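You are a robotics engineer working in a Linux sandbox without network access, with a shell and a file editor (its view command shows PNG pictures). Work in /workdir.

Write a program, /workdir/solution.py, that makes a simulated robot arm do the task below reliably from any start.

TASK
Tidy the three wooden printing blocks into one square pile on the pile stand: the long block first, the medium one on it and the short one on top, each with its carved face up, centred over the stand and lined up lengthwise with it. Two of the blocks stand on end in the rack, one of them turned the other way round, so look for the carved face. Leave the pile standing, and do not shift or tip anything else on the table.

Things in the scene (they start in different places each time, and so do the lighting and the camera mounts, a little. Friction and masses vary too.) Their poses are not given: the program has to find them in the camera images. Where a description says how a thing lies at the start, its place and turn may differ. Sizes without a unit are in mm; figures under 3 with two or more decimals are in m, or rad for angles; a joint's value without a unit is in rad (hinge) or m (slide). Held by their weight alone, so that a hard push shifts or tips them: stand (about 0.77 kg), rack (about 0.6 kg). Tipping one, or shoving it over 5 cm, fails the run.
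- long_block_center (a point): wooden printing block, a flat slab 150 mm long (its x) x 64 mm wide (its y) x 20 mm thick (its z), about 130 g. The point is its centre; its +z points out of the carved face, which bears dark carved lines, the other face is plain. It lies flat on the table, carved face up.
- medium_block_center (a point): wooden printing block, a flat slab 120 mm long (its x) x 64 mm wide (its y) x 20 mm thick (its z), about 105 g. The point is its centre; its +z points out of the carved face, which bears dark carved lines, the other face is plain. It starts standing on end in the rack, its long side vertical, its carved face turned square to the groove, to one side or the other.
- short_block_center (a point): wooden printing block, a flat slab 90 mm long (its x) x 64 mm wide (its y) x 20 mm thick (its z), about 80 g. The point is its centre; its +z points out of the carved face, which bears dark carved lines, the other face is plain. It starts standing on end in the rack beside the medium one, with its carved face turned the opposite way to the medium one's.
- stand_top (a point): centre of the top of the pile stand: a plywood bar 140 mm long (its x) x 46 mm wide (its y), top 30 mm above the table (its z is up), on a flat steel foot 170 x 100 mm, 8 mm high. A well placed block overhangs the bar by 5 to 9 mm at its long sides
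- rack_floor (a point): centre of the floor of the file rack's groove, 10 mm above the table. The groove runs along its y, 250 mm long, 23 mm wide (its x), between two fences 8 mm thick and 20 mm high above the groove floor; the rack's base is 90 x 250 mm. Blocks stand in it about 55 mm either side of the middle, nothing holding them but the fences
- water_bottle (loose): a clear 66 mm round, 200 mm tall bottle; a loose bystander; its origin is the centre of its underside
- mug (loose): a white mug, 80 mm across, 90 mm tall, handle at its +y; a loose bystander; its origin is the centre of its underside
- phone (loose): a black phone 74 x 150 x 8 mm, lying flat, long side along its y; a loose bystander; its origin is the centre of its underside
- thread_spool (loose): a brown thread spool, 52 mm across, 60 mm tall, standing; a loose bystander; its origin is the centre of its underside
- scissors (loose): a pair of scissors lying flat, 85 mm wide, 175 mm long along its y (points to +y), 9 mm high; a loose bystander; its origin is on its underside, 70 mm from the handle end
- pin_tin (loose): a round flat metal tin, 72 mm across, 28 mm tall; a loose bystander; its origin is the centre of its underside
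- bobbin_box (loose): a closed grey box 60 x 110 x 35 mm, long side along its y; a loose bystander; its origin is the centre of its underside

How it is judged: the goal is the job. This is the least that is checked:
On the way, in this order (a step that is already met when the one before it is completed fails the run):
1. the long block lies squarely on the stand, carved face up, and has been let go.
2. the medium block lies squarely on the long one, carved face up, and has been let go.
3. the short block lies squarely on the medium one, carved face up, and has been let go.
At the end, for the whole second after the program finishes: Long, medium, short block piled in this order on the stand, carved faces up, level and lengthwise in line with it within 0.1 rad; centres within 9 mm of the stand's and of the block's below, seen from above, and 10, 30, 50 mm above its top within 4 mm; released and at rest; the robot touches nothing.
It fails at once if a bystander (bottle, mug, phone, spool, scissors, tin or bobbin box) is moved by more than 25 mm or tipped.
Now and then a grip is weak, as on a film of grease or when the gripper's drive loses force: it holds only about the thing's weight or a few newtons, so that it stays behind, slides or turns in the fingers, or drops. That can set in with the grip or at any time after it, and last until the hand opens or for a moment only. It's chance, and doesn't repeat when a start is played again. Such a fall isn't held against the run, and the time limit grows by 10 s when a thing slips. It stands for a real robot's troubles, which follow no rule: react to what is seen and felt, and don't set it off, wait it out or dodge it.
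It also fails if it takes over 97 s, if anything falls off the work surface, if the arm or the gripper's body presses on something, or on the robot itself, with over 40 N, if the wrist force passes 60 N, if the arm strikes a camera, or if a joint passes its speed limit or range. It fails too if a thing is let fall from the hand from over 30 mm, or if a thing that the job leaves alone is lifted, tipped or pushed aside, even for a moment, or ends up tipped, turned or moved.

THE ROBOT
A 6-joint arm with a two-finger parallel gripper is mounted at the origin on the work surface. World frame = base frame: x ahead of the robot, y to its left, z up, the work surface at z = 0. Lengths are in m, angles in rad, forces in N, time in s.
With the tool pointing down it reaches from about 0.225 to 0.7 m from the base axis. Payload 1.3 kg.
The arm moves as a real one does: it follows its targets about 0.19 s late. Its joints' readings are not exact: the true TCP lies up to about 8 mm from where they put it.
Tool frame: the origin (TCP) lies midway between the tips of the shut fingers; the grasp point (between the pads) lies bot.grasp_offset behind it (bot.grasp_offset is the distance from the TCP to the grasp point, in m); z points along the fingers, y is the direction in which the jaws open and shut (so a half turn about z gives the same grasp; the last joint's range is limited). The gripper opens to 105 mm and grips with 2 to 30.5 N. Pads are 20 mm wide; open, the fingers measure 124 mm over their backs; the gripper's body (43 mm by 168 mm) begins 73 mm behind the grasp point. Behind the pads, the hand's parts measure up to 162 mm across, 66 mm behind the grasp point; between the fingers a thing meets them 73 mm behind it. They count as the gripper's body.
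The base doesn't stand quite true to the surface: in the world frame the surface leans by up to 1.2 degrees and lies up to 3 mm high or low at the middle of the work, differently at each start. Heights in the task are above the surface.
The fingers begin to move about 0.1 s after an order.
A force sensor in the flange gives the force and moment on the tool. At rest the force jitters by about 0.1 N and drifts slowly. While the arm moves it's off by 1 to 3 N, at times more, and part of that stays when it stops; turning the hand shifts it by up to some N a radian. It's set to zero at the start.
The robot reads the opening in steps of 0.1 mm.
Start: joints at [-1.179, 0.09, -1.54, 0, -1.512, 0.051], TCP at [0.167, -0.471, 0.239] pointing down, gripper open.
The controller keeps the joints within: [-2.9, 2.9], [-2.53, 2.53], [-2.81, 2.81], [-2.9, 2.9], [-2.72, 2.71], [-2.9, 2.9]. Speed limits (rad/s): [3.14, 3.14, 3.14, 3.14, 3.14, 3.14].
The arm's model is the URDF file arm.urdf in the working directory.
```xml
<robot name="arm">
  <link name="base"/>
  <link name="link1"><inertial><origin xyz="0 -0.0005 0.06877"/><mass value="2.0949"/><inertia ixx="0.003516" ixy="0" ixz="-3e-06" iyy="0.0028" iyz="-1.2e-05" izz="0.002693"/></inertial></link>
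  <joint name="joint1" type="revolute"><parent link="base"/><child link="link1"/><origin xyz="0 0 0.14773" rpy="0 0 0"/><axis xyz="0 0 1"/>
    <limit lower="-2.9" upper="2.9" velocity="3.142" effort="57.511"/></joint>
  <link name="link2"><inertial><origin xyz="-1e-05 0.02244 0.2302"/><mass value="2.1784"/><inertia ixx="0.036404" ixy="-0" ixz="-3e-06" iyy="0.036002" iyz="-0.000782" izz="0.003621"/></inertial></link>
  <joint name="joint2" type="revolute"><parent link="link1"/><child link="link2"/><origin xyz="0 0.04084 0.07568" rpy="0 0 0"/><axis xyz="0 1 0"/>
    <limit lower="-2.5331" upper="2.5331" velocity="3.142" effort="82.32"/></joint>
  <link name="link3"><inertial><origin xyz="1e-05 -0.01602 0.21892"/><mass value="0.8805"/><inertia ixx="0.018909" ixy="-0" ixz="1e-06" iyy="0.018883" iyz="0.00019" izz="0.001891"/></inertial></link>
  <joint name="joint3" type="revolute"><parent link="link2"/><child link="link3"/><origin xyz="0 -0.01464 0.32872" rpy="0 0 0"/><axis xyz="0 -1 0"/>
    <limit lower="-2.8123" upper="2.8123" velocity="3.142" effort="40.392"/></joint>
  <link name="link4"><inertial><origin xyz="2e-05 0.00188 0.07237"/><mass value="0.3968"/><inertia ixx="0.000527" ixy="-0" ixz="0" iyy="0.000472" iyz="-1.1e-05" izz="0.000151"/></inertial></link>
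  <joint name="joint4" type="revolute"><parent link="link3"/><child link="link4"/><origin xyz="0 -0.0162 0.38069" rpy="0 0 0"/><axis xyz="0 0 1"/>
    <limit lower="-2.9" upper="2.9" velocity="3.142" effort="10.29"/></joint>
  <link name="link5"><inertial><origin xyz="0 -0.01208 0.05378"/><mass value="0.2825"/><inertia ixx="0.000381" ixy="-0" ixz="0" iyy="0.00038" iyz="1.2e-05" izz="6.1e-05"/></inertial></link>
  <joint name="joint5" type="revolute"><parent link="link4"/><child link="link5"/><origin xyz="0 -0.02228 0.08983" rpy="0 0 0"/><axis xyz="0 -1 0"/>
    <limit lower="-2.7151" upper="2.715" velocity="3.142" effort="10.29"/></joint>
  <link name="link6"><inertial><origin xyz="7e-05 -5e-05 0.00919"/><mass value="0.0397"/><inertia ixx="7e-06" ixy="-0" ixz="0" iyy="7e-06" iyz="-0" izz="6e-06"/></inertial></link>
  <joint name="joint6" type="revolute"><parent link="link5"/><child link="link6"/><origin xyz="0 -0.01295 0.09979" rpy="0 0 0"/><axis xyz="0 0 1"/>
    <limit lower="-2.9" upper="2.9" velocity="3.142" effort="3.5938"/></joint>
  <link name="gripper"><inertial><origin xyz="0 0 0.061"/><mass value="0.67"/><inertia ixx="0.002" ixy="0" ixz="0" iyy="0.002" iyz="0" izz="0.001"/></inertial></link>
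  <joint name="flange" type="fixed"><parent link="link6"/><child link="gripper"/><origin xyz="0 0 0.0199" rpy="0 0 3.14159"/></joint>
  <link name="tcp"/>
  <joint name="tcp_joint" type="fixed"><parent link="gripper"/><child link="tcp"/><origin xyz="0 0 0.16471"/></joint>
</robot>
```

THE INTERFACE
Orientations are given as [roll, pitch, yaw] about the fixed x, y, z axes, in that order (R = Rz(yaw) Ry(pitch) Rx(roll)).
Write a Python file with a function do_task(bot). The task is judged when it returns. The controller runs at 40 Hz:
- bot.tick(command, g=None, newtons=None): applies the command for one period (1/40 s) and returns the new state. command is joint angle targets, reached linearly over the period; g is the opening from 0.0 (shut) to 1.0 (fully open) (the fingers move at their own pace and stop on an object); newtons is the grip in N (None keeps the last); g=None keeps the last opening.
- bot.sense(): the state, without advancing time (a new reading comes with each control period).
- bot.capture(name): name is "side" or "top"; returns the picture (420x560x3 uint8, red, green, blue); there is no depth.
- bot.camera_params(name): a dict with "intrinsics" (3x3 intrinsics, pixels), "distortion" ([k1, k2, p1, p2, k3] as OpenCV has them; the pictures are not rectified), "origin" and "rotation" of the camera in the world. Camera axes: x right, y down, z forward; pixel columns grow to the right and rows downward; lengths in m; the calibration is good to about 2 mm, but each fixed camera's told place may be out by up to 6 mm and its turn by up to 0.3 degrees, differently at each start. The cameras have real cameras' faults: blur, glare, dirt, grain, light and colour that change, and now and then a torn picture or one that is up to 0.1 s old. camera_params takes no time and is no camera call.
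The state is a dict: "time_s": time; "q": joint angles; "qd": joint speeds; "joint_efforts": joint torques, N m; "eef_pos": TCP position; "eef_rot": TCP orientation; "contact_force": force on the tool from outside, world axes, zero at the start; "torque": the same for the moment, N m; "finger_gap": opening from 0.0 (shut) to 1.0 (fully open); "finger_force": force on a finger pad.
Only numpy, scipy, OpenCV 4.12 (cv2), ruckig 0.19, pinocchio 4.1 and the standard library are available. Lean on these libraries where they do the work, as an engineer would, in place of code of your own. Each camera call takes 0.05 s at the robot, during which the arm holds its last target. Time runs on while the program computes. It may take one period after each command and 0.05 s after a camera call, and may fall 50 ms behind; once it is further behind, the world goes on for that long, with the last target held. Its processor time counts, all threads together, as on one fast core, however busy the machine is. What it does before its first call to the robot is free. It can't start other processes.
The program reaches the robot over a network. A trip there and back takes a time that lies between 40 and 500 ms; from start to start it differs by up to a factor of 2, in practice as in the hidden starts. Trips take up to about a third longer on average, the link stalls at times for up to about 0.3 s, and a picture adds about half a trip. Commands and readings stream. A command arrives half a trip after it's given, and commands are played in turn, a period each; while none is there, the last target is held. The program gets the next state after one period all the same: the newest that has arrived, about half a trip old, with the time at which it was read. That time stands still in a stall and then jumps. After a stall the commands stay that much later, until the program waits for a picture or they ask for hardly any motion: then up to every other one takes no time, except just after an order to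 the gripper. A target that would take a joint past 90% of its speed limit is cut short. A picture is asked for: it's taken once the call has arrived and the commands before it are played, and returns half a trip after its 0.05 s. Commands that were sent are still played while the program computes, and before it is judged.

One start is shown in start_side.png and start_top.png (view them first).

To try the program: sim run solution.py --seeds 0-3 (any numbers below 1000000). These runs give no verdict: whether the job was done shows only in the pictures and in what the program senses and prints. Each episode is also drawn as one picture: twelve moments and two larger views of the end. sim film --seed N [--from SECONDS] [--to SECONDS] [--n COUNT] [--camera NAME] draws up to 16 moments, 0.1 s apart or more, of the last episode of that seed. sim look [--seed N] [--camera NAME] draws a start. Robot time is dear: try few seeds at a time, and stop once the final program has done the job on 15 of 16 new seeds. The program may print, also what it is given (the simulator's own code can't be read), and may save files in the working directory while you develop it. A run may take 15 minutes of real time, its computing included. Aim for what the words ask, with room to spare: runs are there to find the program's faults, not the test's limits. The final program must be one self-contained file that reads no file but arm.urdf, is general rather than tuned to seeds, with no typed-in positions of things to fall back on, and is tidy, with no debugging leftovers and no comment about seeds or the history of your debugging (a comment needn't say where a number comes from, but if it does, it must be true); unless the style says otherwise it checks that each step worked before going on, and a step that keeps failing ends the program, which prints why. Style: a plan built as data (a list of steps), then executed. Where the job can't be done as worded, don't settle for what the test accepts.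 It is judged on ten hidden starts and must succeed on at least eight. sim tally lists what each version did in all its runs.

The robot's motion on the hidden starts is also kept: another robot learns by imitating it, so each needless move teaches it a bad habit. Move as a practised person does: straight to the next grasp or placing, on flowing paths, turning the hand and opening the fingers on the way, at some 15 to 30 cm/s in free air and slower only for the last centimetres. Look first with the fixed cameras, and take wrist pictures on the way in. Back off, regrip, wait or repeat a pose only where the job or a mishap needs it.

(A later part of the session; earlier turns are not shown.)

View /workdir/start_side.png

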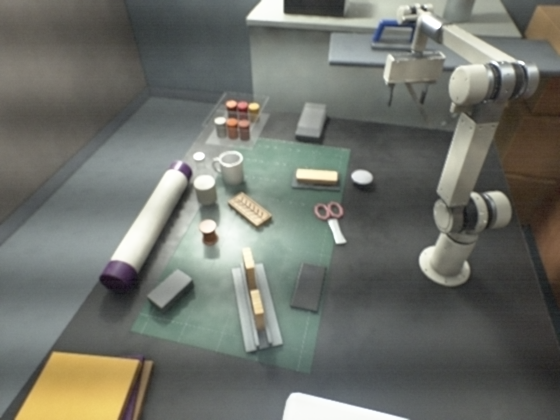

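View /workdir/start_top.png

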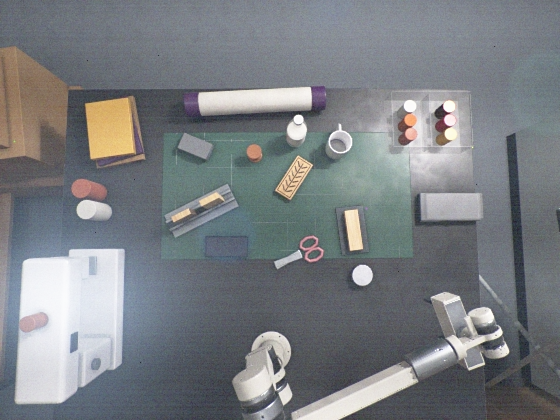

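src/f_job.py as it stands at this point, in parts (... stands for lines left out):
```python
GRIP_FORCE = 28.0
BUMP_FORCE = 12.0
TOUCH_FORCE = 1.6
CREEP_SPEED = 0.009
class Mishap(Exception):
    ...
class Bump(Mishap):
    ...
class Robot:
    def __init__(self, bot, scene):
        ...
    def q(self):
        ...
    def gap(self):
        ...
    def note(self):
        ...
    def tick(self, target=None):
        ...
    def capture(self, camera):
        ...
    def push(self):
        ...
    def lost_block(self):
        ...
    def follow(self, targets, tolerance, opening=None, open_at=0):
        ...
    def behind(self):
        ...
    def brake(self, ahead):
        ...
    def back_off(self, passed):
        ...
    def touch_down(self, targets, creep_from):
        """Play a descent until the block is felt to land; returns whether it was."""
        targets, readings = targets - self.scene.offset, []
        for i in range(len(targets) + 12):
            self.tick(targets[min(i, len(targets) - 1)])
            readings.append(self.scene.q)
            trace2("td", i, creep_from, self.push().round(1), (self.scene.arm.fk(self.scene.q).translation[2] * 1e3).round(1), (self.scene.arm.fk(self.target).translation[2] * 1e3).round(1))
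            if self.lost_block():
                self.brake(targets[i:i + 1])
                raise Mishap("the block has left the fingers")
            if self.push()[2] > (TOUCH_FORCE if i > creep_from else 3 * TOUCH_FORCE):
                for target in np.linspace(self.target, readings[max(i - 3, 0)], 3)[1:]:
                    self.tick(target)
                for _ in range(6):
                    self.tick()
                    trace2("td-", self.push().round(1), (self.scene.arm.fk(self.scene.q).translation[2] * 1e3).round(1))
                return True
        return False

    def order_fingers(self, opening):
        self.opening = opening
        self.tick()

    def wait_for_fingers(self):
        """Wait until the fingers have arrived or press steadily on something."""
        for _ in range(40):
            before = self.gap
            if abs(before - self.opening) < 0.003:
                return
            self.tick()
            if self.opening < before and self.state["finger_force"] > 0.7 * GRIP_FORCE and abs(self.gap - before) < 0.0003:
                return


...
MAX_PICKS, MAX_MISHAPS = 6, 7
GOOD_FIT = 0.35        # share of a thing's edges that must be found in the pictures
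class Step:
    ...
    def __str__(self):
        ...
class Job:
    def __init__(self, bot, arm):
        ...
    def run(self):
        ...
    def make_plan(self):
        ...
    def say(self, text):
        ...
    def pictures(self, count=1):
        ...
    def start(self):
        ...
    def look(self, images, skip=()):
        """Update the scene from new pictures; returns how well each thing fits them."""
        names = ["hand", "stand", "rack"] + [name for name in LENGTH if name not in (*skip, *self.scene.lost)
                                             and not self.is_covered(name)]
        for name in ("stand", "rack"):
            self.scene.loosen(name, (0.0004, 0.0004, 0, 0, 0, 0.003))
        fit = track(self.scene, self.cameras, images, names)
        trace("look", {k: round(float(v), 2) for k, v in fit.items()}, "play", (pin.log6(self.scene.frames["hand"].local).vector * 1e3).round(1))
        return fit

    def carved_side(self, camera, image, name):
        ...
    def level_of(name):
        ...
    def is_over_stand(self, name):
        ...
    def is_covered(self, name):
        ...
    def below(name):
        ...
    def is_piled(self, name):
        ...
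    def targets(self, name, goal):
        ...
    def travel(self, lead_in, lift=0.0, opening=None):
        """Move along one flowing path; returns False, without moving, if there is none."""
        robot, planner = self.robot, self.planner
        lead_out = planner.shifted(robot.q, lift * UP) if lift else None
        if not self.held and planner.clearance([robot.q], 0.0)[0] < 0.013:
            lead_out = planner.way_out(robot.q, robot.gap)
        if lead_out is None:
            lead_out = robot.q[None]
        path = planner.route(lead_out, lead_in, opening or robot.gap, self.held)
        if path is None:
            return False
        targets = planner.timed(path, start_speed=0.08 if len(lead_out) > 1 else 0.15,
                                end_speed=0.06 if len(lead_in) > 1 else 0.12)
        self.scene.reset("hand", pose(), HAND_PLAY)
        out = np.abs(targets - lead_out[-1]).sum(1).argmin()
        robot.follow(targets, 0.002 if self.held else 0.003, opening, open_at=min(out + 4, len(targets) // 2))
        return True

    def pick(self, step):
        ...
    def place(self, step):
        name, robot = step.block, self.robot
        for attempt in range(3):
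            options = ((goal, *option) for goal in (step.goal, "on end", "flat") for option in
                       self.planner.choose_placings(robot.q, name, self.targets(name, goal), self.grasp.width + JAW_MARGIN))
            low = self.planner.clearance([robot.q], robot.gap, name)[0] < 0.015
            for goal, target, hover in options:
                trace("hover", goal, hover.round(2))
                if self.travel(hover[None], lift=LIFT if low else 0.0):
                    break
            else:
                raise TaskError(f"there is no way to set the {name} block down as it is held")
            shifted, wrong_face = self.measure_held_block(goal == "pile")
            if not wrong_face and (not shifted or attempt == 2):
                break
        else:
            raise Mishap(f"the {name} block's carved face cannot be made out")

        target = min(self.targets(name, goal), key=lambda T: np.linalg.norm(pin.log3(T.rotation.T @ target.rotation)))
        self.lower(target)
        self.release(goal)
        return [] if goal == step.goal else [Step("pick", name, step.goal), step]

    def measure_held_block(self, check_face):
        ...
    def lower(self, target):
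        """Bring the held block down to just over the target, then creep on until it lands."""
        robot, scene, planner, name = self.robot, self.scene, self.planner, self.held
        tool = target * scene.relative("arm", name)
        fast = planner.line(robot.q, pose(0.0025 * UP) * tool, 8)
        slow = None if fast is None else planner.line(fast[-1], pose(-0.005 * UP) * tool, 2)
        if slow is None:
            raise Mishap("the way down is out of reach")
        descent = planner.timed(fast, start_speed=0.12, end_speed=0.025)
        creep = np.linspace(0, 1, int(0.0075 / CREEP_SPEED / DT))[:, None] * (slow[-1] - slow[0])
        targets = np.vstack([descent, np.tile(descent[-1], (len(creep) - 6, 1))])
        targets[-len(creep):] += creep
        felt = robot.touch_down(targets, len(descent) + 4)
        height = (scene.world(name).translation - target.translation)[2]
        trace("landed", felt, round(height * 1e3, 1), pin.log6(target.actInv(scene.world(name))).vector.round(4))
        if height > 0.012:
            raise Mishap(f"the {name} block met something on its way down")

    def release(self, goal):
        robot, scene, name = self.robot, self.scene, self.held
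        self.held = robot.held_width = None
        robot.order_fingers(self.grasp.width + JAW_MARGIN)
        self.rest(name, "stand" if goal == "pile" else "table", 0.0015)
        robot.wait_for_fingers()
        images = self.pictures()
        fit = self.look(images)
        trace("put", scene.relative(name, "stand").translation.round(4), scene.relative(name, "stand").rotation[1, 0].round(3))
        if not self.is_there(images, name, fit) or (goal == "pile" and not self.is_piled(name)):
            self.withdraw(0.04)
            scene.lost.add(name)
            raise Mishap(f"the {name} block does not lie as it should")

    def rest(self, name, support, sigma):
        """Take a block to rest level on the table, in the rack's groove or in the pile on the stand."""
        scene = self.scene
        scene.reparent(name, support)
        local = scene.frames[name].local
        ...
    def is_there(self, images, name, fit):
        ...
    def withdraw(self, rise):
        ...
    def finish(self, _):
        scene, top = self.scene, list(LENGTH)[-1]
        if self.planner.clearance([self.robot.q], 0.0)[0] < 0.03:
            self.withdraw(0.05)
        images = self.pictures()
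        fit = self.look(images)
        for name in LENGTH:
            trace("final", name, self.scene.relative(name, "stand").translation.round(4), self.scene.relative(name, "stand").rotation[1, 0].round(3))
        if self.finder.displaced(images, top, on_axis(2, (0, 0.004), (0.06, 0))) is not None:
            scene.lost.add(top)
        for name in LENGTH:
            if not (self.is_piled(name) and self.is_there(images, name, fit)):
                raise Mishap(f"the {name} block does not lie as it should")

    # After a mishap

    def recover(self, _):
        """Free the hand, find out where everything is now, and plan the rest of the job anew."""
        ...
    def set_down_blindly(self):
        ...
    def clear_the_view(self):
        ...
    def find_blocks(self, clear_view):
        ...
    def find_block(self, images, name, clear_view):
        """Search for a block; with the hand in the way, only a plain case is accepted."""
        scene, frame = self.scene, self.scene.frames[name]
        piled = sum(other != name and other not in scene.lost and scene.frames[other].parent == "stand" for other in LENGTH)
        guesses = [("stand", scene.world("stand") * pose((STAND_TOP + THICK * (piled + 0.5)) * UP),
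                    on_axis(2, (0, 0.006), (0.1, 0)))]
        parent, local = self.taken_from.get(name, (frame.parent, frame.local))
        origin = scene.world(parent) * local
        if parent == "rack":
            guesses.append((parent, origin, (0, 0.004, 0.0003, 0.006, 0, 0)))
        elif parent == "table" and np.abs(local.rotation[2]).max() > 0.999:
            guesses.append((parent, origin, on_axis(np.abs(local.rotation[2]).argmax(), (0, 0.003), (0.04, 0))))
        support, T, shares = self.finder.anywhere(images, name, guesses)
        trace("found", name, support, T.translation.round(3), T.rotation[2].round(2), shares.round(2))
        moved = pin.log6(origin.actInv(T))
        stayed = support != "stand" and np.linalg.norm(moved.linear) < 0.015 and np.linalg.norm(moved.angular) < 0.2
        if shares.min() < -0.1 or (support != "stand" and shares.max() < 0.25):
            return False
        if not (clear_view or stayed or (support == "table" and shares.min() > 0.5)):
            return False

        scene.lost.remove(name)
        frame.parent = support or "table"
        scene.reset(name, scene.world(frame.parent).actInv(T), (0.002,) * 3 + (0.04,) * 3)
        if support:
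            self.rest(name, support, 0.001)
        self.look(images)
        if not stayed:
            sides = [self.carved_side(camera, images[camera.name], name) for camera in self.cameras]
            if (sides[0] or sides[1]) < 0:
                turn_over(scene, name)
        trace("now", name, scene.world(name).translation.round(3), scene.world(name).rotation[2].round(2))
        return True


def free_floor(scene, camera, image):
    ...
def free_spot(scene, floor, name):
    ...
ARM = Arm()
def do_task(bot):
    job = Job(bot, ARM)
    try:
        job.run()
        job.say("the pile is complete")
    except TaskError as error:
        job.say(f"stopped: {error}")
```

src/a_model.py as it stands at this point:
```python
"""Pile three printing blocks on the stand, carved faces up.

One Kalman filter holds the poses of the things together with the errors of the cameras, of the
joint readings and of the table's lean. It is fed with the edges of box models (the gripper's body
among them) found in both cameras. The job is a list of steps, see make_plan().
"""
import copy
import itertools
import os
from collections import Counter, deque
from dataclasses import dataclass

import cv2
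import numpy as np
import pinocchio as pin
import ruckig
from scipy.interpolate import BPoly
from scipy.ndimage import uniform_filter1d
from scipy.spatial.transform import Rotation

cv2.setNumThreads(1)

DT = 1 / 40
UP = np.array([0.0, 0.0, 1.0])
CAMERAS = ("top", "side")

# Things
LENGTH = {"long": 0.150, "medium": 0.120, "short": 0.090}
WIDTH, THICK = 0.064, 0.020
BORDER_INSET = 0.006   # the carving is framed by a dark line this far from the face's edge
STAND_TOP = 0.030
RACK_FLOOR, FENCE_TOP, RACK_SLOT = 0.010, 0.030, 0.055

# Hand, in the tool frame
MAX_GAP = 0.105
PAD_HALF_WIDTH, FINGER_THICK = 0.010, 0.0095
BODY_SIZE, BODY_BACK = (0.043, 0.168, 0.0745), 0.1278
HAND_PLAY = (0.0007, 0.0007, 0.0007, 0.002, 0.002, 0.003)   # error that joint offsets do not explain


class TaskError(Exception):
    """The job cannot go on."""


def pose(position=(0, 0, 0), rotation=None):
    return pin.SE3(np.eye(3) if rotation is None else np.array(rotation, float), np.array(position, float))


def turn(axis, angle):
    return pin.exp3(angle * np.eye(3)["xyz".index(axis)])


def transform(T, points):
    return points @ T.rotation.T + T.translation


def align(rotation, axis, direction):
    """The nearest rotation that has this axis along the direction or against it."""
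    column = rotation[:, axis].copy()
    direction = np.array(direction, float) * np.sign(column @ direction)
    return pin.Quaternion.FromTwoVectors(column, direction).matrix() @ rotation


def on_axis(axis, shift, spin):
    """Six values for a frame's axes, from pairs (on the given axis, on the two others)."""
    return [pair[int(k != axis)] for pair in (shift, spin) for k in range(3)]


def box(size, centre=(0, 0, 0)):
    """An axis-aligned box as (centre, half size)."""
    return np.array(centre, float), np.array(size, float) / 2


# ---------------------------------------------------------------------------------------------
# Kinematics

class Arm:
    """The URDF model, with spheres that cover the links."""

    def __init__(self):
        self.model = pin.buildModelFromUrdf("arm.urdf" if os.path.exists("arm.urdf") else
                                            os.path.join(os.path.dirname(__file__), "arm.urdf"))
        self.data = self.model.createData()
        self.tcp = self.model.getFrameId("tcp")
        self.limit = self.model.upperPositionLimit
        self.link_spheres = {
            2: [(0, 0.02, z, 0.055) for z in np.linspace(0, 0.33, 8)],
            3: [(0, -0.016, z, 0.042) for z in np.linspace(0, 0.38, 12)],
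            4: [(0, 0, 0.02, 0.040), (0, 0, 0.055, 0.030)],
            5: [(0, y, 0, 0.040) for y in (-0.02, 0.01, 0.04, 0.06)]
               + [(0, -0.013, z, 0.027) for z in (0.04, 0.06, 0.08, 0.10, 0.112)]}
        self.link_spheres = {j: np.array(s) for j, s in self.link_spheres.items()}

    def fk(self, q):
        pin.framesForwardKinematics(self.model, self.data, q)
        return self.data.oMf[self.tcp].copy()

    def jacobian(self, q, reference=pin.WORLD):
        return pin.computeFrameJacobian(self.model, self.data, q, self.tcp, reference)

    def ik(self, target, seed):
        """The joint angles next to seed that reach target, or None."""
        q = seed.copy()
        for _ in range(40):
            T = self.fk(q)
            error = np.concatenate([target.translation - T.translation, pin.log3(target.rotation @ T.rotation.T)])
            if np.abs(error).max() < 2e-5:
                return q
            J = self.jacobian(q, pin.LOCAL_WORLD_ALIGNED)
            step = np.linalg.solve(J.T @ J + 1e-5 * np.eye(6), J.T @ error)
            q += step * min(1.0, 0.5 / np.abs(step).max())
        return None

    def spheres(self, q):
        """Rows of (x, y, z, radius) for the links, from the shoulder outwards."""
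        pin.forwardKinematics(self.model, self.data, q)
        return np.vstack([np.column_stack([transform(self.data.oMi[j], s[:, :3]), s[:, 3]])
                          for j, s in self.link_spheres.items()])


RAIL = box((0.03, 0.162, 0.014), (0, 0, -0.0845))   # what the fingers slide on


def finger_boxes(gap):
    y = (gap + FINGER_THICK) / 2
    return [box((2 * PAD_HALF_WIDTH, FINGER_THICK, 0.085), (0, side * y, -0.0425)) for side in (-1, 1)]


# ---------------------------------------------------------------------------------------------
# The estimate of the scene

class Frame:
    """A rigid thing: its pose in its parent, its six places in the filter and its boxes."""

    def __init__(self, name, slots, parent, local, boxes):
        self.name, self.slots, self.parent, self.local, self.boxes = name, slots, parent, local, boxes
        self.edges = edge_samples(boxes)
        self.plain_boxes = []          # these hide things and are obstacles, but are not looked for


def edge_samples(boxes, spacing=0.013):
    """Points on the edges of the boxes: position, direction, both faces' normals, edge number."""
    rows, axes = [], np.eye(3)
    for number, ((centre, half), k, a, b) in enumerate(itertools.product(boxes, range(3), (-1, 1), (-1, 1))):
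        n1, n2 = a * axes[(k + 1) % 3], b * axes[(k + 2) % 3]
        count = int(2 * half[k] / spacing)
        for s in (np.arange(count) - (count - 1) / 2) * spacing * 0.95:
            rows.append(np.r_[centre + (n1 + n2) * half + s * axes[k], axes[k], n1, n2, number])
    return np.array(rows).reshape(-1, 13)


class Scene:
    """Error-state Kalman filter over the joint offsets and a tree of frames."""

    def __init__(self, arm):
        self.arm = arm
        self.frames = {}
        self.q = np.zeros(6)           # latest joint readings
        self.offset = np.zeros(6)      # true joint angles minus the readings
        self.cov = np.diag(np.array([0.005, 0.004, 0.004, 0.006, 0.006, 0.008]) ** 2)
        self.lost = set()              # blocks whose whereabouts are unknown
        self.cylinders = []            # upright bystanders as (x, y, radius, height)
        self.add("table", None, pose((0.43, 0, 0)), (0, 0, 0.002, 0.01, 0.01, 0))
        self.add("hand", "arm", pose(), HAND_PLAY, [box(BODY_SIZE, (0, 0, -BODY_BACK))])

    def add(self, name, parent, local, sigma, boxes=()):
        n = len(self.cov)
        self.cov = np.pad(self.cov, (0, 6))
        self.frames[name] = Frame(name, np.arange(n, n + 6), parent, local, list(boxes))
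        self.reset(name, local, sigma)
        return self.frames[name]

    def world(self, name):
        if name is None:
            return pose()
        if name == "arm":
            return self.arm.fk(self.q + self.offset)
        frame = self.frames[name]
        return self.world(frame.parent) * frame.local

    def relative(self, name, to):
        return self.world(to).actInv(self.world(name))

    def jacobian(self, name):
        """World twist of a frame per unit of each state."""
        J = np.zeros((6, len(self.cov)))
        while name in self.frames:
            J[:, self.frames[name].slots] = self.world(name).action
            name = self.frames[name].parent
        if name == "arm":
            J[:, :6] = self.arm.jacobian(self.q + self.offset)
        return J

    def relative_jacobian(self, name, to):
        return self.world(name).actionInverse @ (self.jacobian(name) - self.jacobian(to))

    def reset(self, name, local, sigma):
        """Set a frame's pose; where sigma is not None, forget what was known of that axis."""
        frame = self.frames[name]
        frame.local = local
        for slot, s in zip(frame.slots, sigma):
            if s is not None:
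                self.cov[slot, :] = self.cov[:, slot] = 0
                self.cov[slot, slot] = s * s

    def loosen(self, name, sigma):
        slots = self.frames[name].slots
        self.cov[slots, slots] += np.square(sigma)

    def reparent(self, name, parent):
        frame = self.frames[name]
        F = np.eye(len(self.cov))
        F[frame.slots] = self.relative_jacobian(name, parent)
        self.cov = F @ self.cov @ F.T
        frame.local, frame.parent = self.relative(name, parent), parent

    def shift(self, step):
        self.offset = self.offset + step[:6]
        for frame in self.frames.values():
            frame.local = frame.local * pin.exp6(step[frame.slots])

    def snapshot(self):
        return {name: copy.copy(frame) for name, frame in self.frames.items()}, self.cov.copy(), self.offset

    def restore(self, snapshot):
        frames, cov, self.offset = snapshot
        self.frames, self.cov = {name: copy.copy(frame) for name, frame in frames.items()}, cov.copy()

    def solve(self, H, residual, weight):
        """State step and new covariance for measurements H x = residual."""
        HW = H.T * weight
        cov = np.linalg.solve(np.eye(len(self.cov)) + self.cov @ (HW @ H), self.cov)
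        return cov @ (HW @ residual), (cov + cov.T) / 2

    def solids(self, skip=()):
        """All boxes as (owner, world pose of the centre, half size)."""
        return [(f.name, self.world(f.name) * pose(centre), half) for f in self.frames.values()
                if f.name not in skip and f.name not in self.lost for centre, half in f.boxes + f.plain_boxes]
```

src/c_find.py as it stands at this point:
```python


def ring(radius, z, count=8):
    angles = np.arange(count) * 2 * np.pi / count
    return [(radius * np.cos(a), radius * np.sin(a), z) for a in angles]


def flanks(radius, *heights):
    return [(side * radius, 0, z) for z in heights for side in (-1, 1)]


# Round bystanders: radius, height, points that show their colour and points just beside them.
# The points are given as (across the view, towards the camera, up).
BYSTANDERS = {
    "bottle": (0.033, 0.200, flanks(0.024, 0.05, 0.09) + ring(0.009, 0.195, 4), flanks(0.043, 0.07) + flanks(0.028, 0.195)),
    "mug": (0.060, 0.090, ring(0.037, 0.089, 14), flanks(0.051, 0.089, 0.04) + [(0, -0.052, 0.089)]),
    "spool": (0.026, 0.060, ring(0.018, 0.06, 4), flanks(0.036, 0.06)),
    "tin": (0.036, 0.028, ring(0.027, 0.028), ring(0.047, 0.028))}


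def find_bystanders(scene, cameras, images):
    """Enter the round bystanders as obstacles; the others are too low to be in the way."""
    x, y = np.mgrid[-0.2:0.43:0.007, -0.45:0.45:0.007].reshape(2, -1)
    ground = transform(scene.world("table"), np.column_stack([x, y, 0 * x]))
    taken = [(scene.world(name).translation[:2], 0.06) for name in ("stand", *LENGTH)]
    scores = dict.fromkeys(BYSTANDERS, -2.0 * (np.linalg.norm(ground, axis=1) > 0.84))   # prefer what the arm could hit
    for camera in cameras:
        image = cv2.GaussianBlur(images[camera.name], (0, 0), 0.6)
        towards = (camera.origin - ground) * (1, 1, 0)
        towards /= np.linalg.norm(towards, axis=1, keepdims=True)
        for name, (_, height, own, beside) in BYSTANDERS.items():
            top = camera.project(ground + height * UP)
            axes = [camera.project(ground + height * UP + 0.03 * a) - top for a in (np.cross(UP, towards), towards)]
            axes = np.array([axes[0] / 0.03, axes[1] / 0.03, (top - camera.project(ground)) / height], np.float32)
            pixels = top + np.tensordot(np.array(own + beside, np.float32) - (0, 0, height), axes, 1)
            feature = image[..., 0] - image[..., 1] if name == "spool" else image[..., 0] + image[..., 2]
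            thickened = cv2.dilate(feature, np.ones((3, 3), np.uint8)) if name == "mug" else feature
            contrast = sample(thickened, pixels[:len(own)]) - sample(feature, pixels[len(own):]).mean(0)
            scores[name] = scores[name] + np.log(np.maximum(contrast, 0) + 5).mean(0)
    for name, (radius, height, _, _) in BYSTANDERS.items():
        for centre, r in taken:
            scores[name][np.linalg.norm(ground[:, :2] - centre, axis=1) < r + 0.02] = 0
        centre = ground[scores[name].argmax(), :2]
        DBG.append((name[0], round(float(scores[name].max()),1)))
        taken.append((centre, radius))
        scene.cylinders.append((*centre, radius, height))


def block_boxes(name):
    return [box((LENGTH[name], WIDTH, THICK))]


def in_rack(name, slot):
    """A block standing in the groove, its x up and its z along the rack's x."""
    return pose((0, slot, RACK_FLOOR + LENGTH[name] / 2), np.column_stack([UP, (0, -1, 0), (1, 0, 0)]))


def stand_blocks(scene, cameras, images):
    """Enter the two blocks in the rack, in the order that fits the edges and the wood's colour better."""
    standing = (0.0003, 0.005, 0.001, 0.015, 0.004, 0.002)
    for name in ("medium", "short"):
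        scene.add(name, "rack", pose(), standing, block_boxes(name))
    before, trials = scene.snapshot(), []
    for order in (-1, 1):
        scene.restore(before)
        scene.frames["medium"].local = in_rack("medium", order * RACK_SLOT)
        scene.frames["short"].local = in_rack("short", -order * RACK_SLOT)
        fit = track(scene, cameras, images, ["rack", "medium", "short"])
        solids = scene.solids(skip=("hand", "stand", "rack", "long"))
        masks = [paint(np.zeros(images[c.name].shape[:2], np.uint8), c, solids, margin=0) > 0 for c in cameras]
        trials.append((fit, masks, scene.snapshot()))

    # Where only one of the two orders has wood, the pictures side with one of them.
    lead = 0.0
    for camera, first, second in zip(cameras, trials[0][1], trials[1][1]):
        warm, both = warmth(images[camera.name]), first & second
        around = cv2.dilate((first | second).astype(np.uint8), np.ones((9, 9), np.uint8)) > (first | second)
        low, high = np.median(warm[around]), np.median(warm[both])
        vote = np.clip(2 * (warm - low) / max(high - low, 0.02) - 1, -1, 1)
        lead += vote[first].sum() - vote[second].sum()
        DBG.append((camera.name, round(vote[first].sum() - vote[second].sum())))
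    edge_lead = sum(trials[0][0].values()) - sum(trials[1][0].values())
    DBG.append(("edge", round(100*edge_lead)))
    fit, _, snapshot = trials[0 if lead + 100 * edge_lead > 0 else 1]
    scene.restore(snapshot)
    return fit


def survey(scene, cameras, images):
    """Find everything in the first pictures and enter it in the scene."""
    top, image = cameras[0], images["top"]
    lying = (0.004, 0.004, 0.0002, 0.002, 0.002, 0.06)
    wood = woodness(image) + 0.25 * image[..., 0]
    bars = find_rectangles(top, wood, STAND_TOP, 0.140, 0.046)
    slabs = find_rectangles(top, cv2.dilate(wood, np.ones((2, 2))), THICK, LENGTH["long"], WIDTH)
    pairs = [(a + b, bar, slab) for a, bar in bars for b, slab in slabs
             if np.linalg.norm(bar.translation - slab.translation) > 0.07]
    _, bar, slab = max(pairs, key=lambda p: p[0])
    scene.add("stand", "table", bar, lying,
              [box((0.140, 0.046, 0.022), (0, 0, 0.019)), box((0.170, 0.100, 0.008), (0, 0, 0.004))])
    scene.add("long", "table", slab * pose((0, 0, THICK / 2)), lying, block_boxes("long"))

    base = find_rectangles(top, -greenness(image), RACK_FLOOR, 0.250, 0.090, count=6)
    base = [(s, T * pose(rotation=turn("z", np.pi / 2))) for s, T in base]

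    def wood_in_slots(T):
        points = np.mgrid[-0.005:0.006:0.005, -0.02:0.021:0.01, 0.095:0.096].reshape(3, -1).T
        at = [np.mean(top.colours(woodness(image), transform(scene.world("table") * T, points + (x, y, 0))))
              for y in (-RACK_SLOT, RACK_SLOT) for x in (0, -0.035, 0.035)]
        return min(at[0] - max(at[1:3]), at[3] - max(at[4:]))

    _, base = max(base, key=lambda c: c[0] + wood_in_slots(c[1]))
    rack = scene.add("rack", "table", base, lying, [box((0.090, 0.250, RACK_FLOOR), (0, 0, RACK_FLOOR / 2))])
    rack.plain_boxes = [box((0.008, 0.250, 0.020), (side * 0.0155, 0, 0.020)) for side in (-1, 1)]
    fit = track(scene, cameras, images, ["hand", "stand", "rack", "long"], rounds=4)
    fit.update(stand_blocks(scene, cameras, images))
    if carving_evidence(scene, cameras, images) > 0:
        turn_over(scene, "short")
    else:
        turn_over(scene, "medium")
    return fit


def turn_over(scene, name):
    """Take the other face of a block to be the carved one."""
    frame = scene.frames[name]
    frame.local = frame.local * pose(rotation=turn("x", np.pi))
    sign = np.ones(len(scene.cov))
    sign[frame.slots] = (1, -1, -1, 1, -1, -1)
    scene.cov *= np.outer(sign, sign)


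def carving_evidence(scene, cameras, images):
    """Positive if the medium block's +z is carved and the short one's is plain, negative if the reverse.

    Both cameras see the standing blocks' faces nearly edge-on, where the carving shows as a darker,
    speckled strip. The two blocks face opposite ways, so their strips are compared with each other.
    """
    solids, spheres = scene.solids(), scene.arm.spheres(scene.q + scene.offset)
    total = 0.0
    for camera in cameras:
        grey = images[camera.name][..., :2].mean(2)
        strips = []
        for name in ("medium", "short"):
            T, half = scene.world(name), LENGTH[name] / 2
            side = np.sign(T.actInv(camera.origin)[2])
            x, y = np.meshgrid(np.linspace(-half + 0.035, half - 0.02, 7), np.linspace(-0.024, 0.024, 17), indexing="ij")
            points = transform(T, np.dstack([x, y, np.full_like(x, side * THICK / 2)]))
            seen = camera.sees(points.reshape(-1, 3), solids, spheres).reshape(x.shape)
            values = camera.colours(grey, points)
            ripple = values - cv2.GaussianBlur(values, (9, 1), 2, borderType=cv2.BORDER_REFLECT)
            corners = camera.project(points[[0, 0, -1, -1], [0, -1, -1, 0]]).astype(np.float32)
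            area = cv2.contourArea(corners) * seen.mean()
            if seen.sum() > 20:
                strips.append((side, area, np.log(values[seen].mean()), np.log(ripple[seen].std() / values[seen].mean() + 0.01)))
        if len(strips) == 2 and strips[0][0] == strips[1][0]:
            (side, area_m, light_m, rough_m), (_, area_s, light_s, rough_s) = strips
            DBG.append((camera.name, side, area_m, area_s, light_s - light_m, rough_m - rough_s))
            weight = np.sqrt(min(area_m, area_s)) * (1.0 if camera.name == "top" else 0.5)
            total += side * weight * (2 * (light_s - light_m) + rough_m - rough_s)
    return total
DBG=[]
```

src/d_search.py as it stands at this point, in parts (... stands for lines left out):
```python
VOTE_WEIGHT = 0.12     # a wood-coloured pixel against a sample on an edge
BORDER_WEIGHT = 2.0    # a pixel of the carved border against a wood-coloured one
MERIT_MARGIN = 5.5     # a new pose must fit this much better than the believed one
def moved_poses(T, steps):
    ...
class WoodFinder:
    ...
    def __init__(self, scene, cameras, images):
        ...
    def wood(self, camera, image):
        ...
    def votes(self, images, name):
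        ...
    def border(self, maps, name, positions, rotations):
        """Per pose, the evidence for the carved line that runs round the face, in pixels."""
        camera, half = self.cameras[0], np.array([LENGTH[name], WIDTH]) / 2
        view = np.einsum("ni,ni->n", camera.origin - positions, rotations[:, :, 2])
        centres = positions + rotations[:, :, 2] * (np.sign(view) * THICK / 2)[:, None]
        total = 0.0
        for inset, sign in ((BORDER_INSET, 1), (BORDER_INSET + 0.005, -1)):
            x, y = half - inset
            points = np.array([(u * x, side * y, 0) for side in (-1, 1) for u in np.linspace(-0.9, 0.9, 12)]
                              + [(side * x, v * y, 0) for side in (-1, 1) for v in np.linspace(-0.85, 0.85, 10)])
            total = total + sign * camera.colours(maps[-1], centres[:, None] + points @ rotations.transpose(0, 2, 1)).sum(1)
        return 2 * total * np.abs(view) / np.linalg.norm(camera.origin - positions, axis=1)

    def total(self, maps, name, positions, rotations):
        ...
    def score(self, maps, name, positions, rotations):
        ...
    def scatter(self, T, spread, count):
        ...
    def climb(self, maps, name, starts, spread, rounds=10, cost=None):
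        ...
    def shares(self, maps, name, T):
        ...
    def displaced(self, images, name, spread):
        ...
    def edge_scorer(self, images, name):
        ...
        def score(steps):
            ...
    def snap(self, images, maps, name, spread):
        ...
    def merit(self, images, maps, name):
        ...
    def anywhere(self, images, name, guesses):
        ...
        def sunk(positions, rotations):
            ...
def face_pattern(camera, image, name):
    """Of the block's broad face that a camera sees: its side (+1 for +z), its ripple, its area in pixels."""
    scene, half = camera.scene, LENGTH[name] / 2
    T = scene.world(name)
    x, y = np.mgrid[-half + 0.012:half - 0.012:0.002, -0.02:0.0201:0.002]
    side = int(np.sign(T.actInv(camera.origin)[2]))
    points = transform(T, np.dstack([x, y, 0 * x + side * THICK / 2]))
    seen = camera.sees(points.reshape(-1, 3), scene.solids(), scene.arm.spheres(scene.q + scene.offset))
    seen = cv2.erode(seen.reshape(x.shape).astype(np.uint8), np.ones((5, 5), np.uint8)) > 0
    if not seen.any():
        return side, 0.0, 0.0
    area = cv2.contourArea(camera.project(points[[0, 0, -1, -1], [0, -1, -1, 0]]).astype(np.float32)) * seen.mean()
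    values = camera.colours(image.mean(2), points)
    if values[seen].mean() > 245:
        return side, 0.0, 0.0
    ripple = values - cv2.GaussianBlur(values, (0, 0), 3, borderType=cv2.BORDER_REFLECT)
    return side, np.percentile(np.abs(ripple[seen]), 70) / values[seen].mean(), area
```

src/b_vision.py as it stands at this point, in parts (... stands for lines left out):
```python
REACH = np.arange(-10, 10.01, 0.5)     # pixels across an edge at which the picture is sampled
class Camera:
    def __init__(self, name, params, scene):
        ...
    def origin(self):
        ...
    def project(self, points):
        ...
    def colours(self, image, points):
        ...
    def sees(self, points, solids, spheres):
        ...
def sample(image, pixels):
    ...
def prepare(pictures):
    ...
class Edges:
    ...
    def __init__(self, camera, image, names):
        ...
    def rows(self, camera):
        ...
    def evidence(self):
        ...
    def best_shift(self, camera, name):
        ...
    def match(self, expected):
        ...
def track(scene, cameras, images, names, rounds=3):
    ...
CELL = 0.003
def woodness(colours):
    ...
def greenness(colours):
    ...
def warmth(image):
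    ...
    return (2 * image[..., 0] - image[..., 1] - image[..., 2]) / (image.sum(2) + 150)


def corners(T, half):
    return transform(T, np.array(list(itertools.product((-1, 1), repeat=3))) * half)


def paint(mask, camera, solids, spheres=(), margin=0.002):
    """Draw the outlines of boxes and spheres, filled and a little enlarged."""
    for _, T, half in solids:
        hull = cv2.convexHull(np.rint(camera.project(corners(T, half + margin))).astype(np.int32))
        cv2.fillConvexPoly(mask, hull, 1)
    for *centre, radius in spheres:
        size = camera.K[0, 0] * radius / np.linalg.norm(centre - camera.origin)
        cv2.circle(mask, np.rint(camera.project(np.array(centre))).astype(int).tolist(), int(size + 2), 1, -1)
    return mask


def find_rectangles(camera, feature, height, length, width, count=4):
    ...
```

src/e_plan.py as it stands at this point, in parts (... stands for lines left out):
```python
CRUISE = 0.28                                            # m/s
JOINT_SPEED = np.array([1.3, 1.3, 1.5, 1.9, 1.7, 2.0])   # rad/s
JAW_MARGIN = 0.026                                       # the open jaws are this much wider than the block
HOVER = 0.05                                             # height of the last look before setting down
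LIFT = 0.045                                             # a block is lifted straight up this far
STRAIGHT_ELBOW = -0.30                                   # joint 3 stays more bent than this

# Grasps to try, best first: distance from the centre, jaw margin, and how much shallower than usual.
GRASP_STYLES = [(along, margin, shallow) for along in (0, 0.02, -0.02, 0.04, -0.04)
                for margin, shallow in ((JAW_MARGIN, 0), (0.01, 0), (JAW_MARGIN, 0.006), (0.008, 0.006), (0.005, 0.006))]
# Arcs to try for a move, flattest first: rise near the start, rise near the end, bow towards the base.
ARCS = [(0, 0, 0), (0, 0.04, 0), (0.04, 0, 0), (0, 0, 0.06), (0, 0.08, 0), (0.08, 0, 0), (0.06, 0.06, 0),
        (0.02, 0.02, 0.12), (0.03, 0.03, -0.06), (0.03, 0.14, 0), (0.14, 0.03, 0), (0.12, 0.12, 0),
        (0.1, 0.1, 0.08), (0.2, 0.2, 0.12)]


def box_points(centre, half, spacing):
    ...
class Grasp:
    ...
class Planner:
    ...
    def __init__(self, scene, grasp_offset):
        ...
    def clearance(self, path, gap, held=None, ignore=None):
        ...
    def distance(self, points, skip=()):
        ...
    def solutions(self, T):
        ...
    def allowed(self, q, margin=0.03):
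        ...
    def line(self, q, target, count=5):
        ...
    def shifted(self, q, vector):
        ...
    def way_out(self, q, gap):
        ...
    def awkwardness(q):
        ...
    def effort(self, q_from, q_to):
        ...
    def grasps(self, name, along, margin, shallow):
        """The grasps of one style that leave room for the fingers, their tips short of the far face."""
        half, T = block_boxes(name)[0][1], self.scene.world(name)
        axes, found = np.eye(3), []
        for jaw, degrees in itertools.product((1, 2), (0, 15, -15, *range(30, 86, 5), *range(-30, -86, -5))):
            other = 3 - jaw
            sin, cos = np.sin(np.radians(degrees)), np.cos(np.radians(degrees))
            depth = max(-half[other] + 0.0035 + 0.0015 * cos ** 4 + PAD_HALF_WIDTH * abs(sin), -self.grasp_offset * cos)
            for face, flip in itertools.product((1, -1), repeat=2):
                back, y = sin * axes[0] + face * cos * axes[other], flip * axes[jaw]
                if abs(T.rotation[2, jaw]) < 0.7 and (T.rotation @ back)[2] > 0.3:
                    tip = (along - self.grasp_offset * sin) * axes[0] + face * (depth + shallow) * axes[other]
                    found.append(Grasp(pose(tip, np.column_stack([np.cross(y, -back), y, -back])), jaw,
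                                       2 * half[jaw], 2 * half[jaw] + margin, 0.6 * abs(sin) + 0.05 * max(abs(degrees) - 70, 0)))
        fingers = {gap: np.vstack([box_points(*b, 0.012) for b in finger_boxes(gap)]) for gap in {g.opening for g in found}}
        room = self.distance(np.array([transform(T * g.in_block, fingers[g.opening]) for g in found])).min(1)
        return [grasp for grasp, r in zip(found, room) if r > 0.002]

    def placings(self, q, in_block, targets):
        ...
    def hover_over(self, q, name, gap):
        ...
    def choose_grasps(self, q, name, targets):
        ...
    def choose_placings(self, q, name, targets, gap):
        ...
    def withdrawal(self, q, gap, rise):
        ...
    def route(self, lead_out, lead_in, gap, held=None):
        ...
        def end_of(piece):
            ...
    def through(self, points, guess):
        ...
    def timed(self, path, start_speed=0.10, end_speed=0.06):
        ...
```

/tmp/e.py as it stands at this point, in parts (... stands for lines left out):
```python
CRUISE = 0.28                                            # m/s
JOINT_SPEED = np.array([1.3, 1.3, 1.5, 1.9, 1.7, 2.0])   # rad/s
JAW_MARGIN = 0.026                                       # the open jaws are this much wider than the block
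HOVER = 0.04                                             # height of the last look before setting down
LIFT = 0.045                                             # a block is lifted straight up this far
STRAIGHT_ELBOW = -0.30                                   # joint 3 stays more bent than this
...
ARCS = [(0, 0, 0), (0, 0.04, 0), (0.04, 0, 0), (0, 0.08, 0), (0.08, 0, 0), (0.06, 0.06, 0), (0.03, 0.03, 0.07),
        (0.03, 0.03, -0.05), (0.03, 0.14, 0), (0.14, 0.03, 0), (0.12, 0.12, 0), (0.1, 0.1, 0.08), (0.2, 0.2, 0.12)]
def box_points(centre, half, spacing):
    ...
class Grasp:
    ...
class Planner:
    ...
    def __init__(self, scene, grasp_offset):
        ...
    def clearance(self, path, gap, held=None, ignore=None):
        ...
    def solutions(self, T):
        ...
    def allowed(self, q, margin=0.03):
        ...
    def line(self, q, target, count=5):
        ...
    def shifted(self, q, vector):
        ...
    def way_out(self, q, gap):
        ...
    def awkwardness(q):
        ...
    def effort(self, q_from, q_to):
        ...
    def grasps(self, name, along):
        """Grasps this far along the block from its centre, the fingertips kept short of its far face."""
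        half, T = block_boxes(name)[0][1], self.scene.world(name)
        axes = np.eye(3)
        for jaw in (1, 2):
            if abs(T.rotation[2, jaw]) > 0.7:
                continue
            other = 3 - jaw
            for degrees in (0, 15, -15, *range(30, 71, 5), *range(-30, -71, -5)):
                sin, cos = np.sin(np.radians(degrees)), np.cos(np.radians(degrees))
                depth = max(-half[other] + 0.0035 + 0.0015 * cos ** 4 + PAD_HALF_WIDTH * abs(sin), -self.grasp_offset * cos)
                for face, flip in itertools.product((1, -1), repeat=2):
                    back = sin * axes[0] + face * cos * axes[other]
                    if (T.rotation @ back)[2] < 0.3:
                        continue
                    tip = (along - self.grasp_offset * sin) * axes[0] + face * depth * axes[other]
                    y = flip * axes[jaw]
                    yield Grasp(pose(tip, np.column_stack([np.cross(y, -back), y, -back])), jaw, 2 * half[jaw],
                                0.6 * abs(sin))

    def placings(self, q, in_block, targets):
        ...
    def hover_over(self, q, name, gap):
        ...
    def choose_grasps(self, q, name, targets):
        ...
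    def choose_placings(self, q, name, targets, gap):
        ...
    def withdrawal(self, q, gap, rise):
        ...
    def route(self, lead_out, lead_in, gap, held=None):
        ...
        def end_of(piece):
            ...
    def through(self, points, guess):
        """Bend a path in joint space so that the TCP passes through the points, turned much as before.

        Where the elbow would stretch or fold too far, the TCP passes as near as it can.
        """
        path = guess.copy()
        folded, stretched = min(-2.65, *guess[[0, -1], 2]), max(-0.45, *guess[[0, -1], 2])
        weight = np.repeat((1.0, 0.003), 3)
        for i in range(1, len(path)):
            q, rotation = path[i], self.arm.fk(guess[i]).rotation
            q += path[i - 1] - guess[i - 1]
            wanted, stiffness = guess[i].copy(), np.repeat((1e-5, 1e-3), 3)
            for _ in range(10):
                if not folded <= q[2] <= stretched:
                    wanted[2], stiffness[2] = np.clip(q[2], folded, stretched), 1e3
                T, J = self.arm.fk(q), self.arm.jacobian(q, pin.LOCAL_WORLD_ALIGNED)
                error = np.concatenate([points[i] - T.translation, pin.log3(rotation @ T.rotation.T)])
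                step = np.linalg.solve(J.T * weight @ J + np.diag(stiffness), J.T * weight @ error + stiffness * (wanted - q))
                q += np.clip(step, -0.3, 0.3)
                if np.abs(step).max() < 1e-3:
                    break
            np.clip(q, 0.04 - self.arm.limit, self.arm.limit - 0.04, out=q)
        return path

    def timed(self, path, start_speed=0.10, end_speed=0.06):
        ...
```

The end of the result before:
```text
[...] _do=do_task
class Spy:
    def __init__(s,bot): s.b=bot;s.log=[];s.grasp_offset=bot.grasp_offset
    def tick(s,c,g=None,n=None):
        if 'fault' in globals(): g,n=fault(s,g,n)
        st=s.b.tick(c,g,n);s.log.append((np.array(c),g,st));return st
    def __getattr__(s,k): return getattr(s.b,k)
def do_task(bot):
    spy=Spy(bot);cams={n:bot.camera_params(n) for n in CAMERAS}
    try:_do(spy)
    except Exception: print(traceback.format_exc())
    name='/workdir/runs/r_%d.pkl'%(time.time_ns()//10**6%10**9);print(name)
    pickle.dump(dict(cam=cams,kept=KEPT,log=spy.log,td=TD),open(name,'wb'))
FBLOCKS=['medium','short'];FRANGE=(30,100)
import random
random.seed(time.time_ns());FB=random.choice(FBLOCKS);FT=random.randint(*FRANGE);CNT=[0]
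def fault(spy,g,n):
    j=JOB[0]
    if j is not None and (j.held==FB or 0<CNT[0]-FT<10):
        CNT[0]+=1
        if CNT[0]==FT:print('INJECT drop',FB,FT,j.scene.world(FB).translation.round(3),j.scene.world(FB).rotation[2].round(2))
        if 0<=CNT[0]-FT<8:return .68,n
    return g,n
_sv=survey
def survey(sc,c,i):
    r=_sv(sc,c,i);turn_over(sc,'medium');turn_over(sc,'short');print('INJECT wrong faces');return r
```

```bash
cd /workdir; cat src/[a-f]_*.py | grep -vE '^\s*(trace2?\(|keep\("|DBG)' > solution.py
python - <<'E'
import re
s=open('solution.py').read()
def sub(a,b):
    global s
    assert s.count(a)==1,(s.count(a),a)
    s=s.replace(a,b)
sub("        for name in LENGTH:\n        if self.finder.displaced","        if self.finder.displaced")
sub("import os\n","")
sub('''pin.buildModelFromUrdf("arm.urdf" if os.path.exists("arm.urdf") else
                                            os.path.join(os.path.dirname(__file__), "arm.urdf"))''','pin.buildModelFromUrdf("arm.urdf")')
sub("RACK_FLOOR, FENCE_TOP, RACK_SLOT = 0.010, 0.030, 0.055","RACK_FLOOR, RACK_SLOT = 0.010, 0.055")
sub("        felt = robot.touch_down(targets, len(descent) + 4)\n","        robot.touch_down(targets, len(descent) + 4)\n")
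sub('"""Play a descent until the block is felt to land; returns whether it was."""','"""Play a descent until the block is felt to land, or to its end."""')
sub("                return True\n        return False\n\n    def order_fingers","                return\n\n    def order_fingers")
sub("see make_plan().","see Job.make_plan().")
sub('''            corners = camera.project(points[[0, 0, -1, -1], [0, -1, -1, 0]]).astype(np.float32)
            area = cv2.contourArea(corners) * seen.mean()
            if seen.sum() > 20:
                strips.append((side, area, np.log(values[seen].mean()), np.log(ripple[seen].std() / values[seen].mean() + 0.01)))
''','''            if seen.sum() > 20:
                area, light = pixel_area(camera, points) * seen.mean(), values[seen].mean()
                strips.append((side, area, np.log(light), np.log(ripple[seen].std() / light + 0.01)))
''')
sub('''    area = cv2.contourArea(camera.project(points[[0, 0, -1, -1], [0, -1, -1, 0]]).astype(np.float32)) * seen.mean()
''','''    area = pixel_area(camera, points) * seen.mean()
''')
sub('''def paint(mask''','''def pixel_area(camera, grid):
    """The area that a flat grid of points covers in the picture."""
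    return cv2.contourArea(camera.project(grid[[0, 0, -1, -1], [0, -1, -1, 0]]).astype(np.float32))


def paint(mask''')
sub('''            x, y = np.meshgrid(np.linspace(-half + 0.035, half - 0.02, 7), np.linspace(-0.024, 0.024, 17), indexing="ij")
''','''            x, y = np.mgrid[-half + 0.035:half - 0.02:7j, -0.024:0.024:17j]
''')
sub('''flanks(0.024, 0.05, 0.09) + ring(0.009, 0.195, 4), flanks(0.043''','''flanks(0.024, 0.05, 0.09) + ring(0.009, 0.195, 4),
               flanks(0.043''')
sub('''    scores = dict.fromkeys(BYSTANDERS, -2.0 * (np.linalg.norm(ground, axis=1) > 0.84))   # prefer what the arm could hit
''','''    # Places within the arm's reach are preferred.
    scores = dict.fromkeys(BYSTANDERS, -2.0 * (np.linalg.norm(ground, axis=1) > 0.84))
''')
sub('''            total = total + sign * camera.colours(maps[-1], centres[:, None] + points @ rotations.transpose(0, 2, 1)).sum(1)
''','''            line = centres[:, None] + points @ rotations.transpose(0, 2, 1)
            total = total + sign * camera.colours(maps[-1], line).sum(1)
''')
sub('''GRASP_STYLES = [(along, margin, shallow) for along in (0, 0.02, -0.02, 0.04, -0.04)
                for margin, shallow in ((JAW_MARGIN, 0), (0.01, 0), (JAW_MARGIN, 0.006), (0.008, 0.006), (0.005, 0.006))]
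''','''GRASP_STYLES = [(along, *jaws) for along in (0, 0.02, -0.02, 0.04, -0.04)
                for jaws in ((JAW_MARGIN, 0), (0.01, 0), (JAW_MARGIN, 0.006), (0.008, 0.006), (0.005, 0.006))]
''')
sub('''            depth = max(-half[other] + 0.0035 + 0.0015 * cos ** 4 + PAD_HALF_WIDTH * abs(sin), -self.grasp_offset * cos)
''','''            short_of_face = 0.0035 + 0.0015 * cos ** 4 + PAD_HALF_WIDTH * abs(sin)
            depth = max(short_of_face - half[other], -self.grasp_offset * cos)
            cost = 0.6 * abs(sin) + 0.05 * max(abs(degrees) - 70, 0)
''')
sub('''                                       2 * half[jaw], 2 * half[jaw] + margin, 0.6 * abs(sin) + 0.05 * max(abs(degrees) - 70, 0)))
        fingers = {gap: np.vstack([box_points(*b, 0.012) for b in finger_boxes(gap)]) for gap in {g.opening for g in found}}
''','''                                       2 * half[jaw], 2 * half[jaw] + margin, cost))
        if not found:
            return []
        fingers = {gap: np.vstack([box_points(*b, 0.012) for b in finger_boxes(gap)])
                   for gap in {g.opening for g in found}}
''')
sub('''                step = np.linalg.solve(J.T * weight @ J + np.diag(stiffness), J.T * weight @ error + stiffness * (wanted - q))
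''','''                step = np.linalg.solve(J.T * weight @ J + np.diag(stiffness),
                                       J.T * weight @ error + stiffness * (wanted - q))
''')
sub('''            if self.opening < before and self.state["finger_force"] > 0.7 * GRIP_FORCE and abs(self.gap - before) < 0.0003:
''','''            pressing = self.opening < before and self.state["finger_force"] > 0.7 * GRIP_FORCE
            if pressing and abs(self.gap - before) < 0.0003:
''')
sub('''        fit = track(self.scene, self.cameras, images, names)
        return fit
''','''        return track(self.scene, self.cameras, images, names)
''')
sub('''        name, robot = step.block, self.robot
        for attempt in range(3):
            options = ((goal, *option) for goal in (step.goal, "on end", "flat") for option in
                       self.planner.choose_placings(robot.q, name, self.targets(name, goal), self.grasp.width + JAW_MARGIN))
''','''        name, robot, opening = step.block, self.robot, self.grasp.width + JAW_MARGIN
        for attempt in range(3):
            options = ((goal, *option) for goal in (step.goal, "on end", "flat")
                       for option in self.planner.choose_placings(robot.q, name, self.targets(name, goal), opening))
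''')
sub('''        piled = sum(other != name and other not in scene.lost and scene.frames[other].parent == "stand" for other in LENGTH)
''','''        piled = sum(scene.frames[other].parent == "stand" for other in LENGTH if other not in (name, *scene.lost))
''')
sub('''                raise Mishap(f"the {name} block does not lie as it should")

    # After''','''                raise Mishap(f"the {name} block does not lie as it should")
        poses = [scene.relative(name, "stand") for name in LENGTH]
        off_centre = max(np.linalg.norm(T.translation[:2]) for T in poses)
        askew = max(abs(T.rotation[1, 0]) for T in poses)
        self.say(f"the pile is complete, centred within {1000 * off_centre:.1f} mm and in line within {askew:.3f} rad")

    # After''')
sub('''        job.run()
        job.say("the pile is complete")
''','''        job.run()
''')
s=re.sub(r'\n{4,}','\n\n\n',s)
open('solution.py','w').write(s)
import ast,collections
t=ast.parse(s)
words=collections.Counter(re.findall(r'[A-Za-z_]\w*',s))
print([w for w,c in words.items() if c==1 and re.search(r'(def |class |^|import )'+w+r'\b',s,re.M)])
for f in ast.walk(t):
    if isinstance(f,ast.FunctionDef):
        st={n.id for n in ast.walk(f) if isinstance(n,ast.Name) and isinstance(n.ctx,ast.Store)}|{a.arg for a in f.args.args}
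        ld={n.id for n in ast.walk(f) if isinstance(n,ast.Name) and isinstance(n.ctx,ast.Load)}
        u=st-ld-{'_','self'}
        if u:print(f.name,u)
for i,l in enumerate(s.split('\n'),1):
    if len(l)>120:print(i,len(l),l)
E
grep -nE "trace|DBG|keep\(|seed" solution.py; wc -l solution.py; grep -n -B3 -A1 '^# ------' solution.py | head -80
```

```text
['among', 'numpy', 'pinocchio', '__str__', 'do_task']
99:    def ik(self, target, seed):
100:        """The joint angles next to seed that reach target, or None."""
101:        q = seed.copy()
964:            seed = np.array([azimuth, lean, -bend, q4, -sign * np.arccos(np.clip(R[2, 2], -1, 1)),
966:            q = self.arm.ik(T, seed)
1760 solution.py
70-    return np.array(centre, float), np.array(size, float) / 2
71-
72-
73:# ---------------------------------------------------------------------------------------------
74-# Kinematics
--
124-    return [box((2 * PAD_HALF_WIDTH, FINGER_THICK, 0.085), (0, side * y, -0.0425)) for side in (-1, 1)]
125-
126-
127:# ---------------------------------------------------------------------------------------------
128-# The estimate of the scene
--
236-                if f.name not in skip and f.name not in self.lost for centre, half in f.boxes + f.plain_boxes]
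237-
238-
239:# ---------------------------------------------------------------------------------------------
240-# Following edges
--
415-    return {name: good[owners == name].mean() if (owners == name).sum() > 3 else 0.0 for name in names}
416-
417-
418:# ---------------------------------------------------------------------------------------------
419-# Finding things
--
646-    return total
647-
648-
649:# ---------------------------------------------------------------------------------------------
650-# Finding a block that has slipped or fallen
--
873-    return side, np.percentile(np.abs(ripple[seen]), 70) / values[seen].mean(), area
874-
875-
876:# ---------------------------------------------------------------------------------------------
877-# Planning grasps and paths
--
1185-        return uniform_filter1d(np.pad(targets, ((2, 2), (0, 0)), "edge"), 5, axis=0, mode="nearest")[1:]
1186-
1187-
1188:# ---------------------------------------------------------------------------------------------
1189-# Moving and feeling
--
1314-                return
1315-
1316-
1317:# ---------------------------------------------------------------------------------------------
1318-# The job
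```

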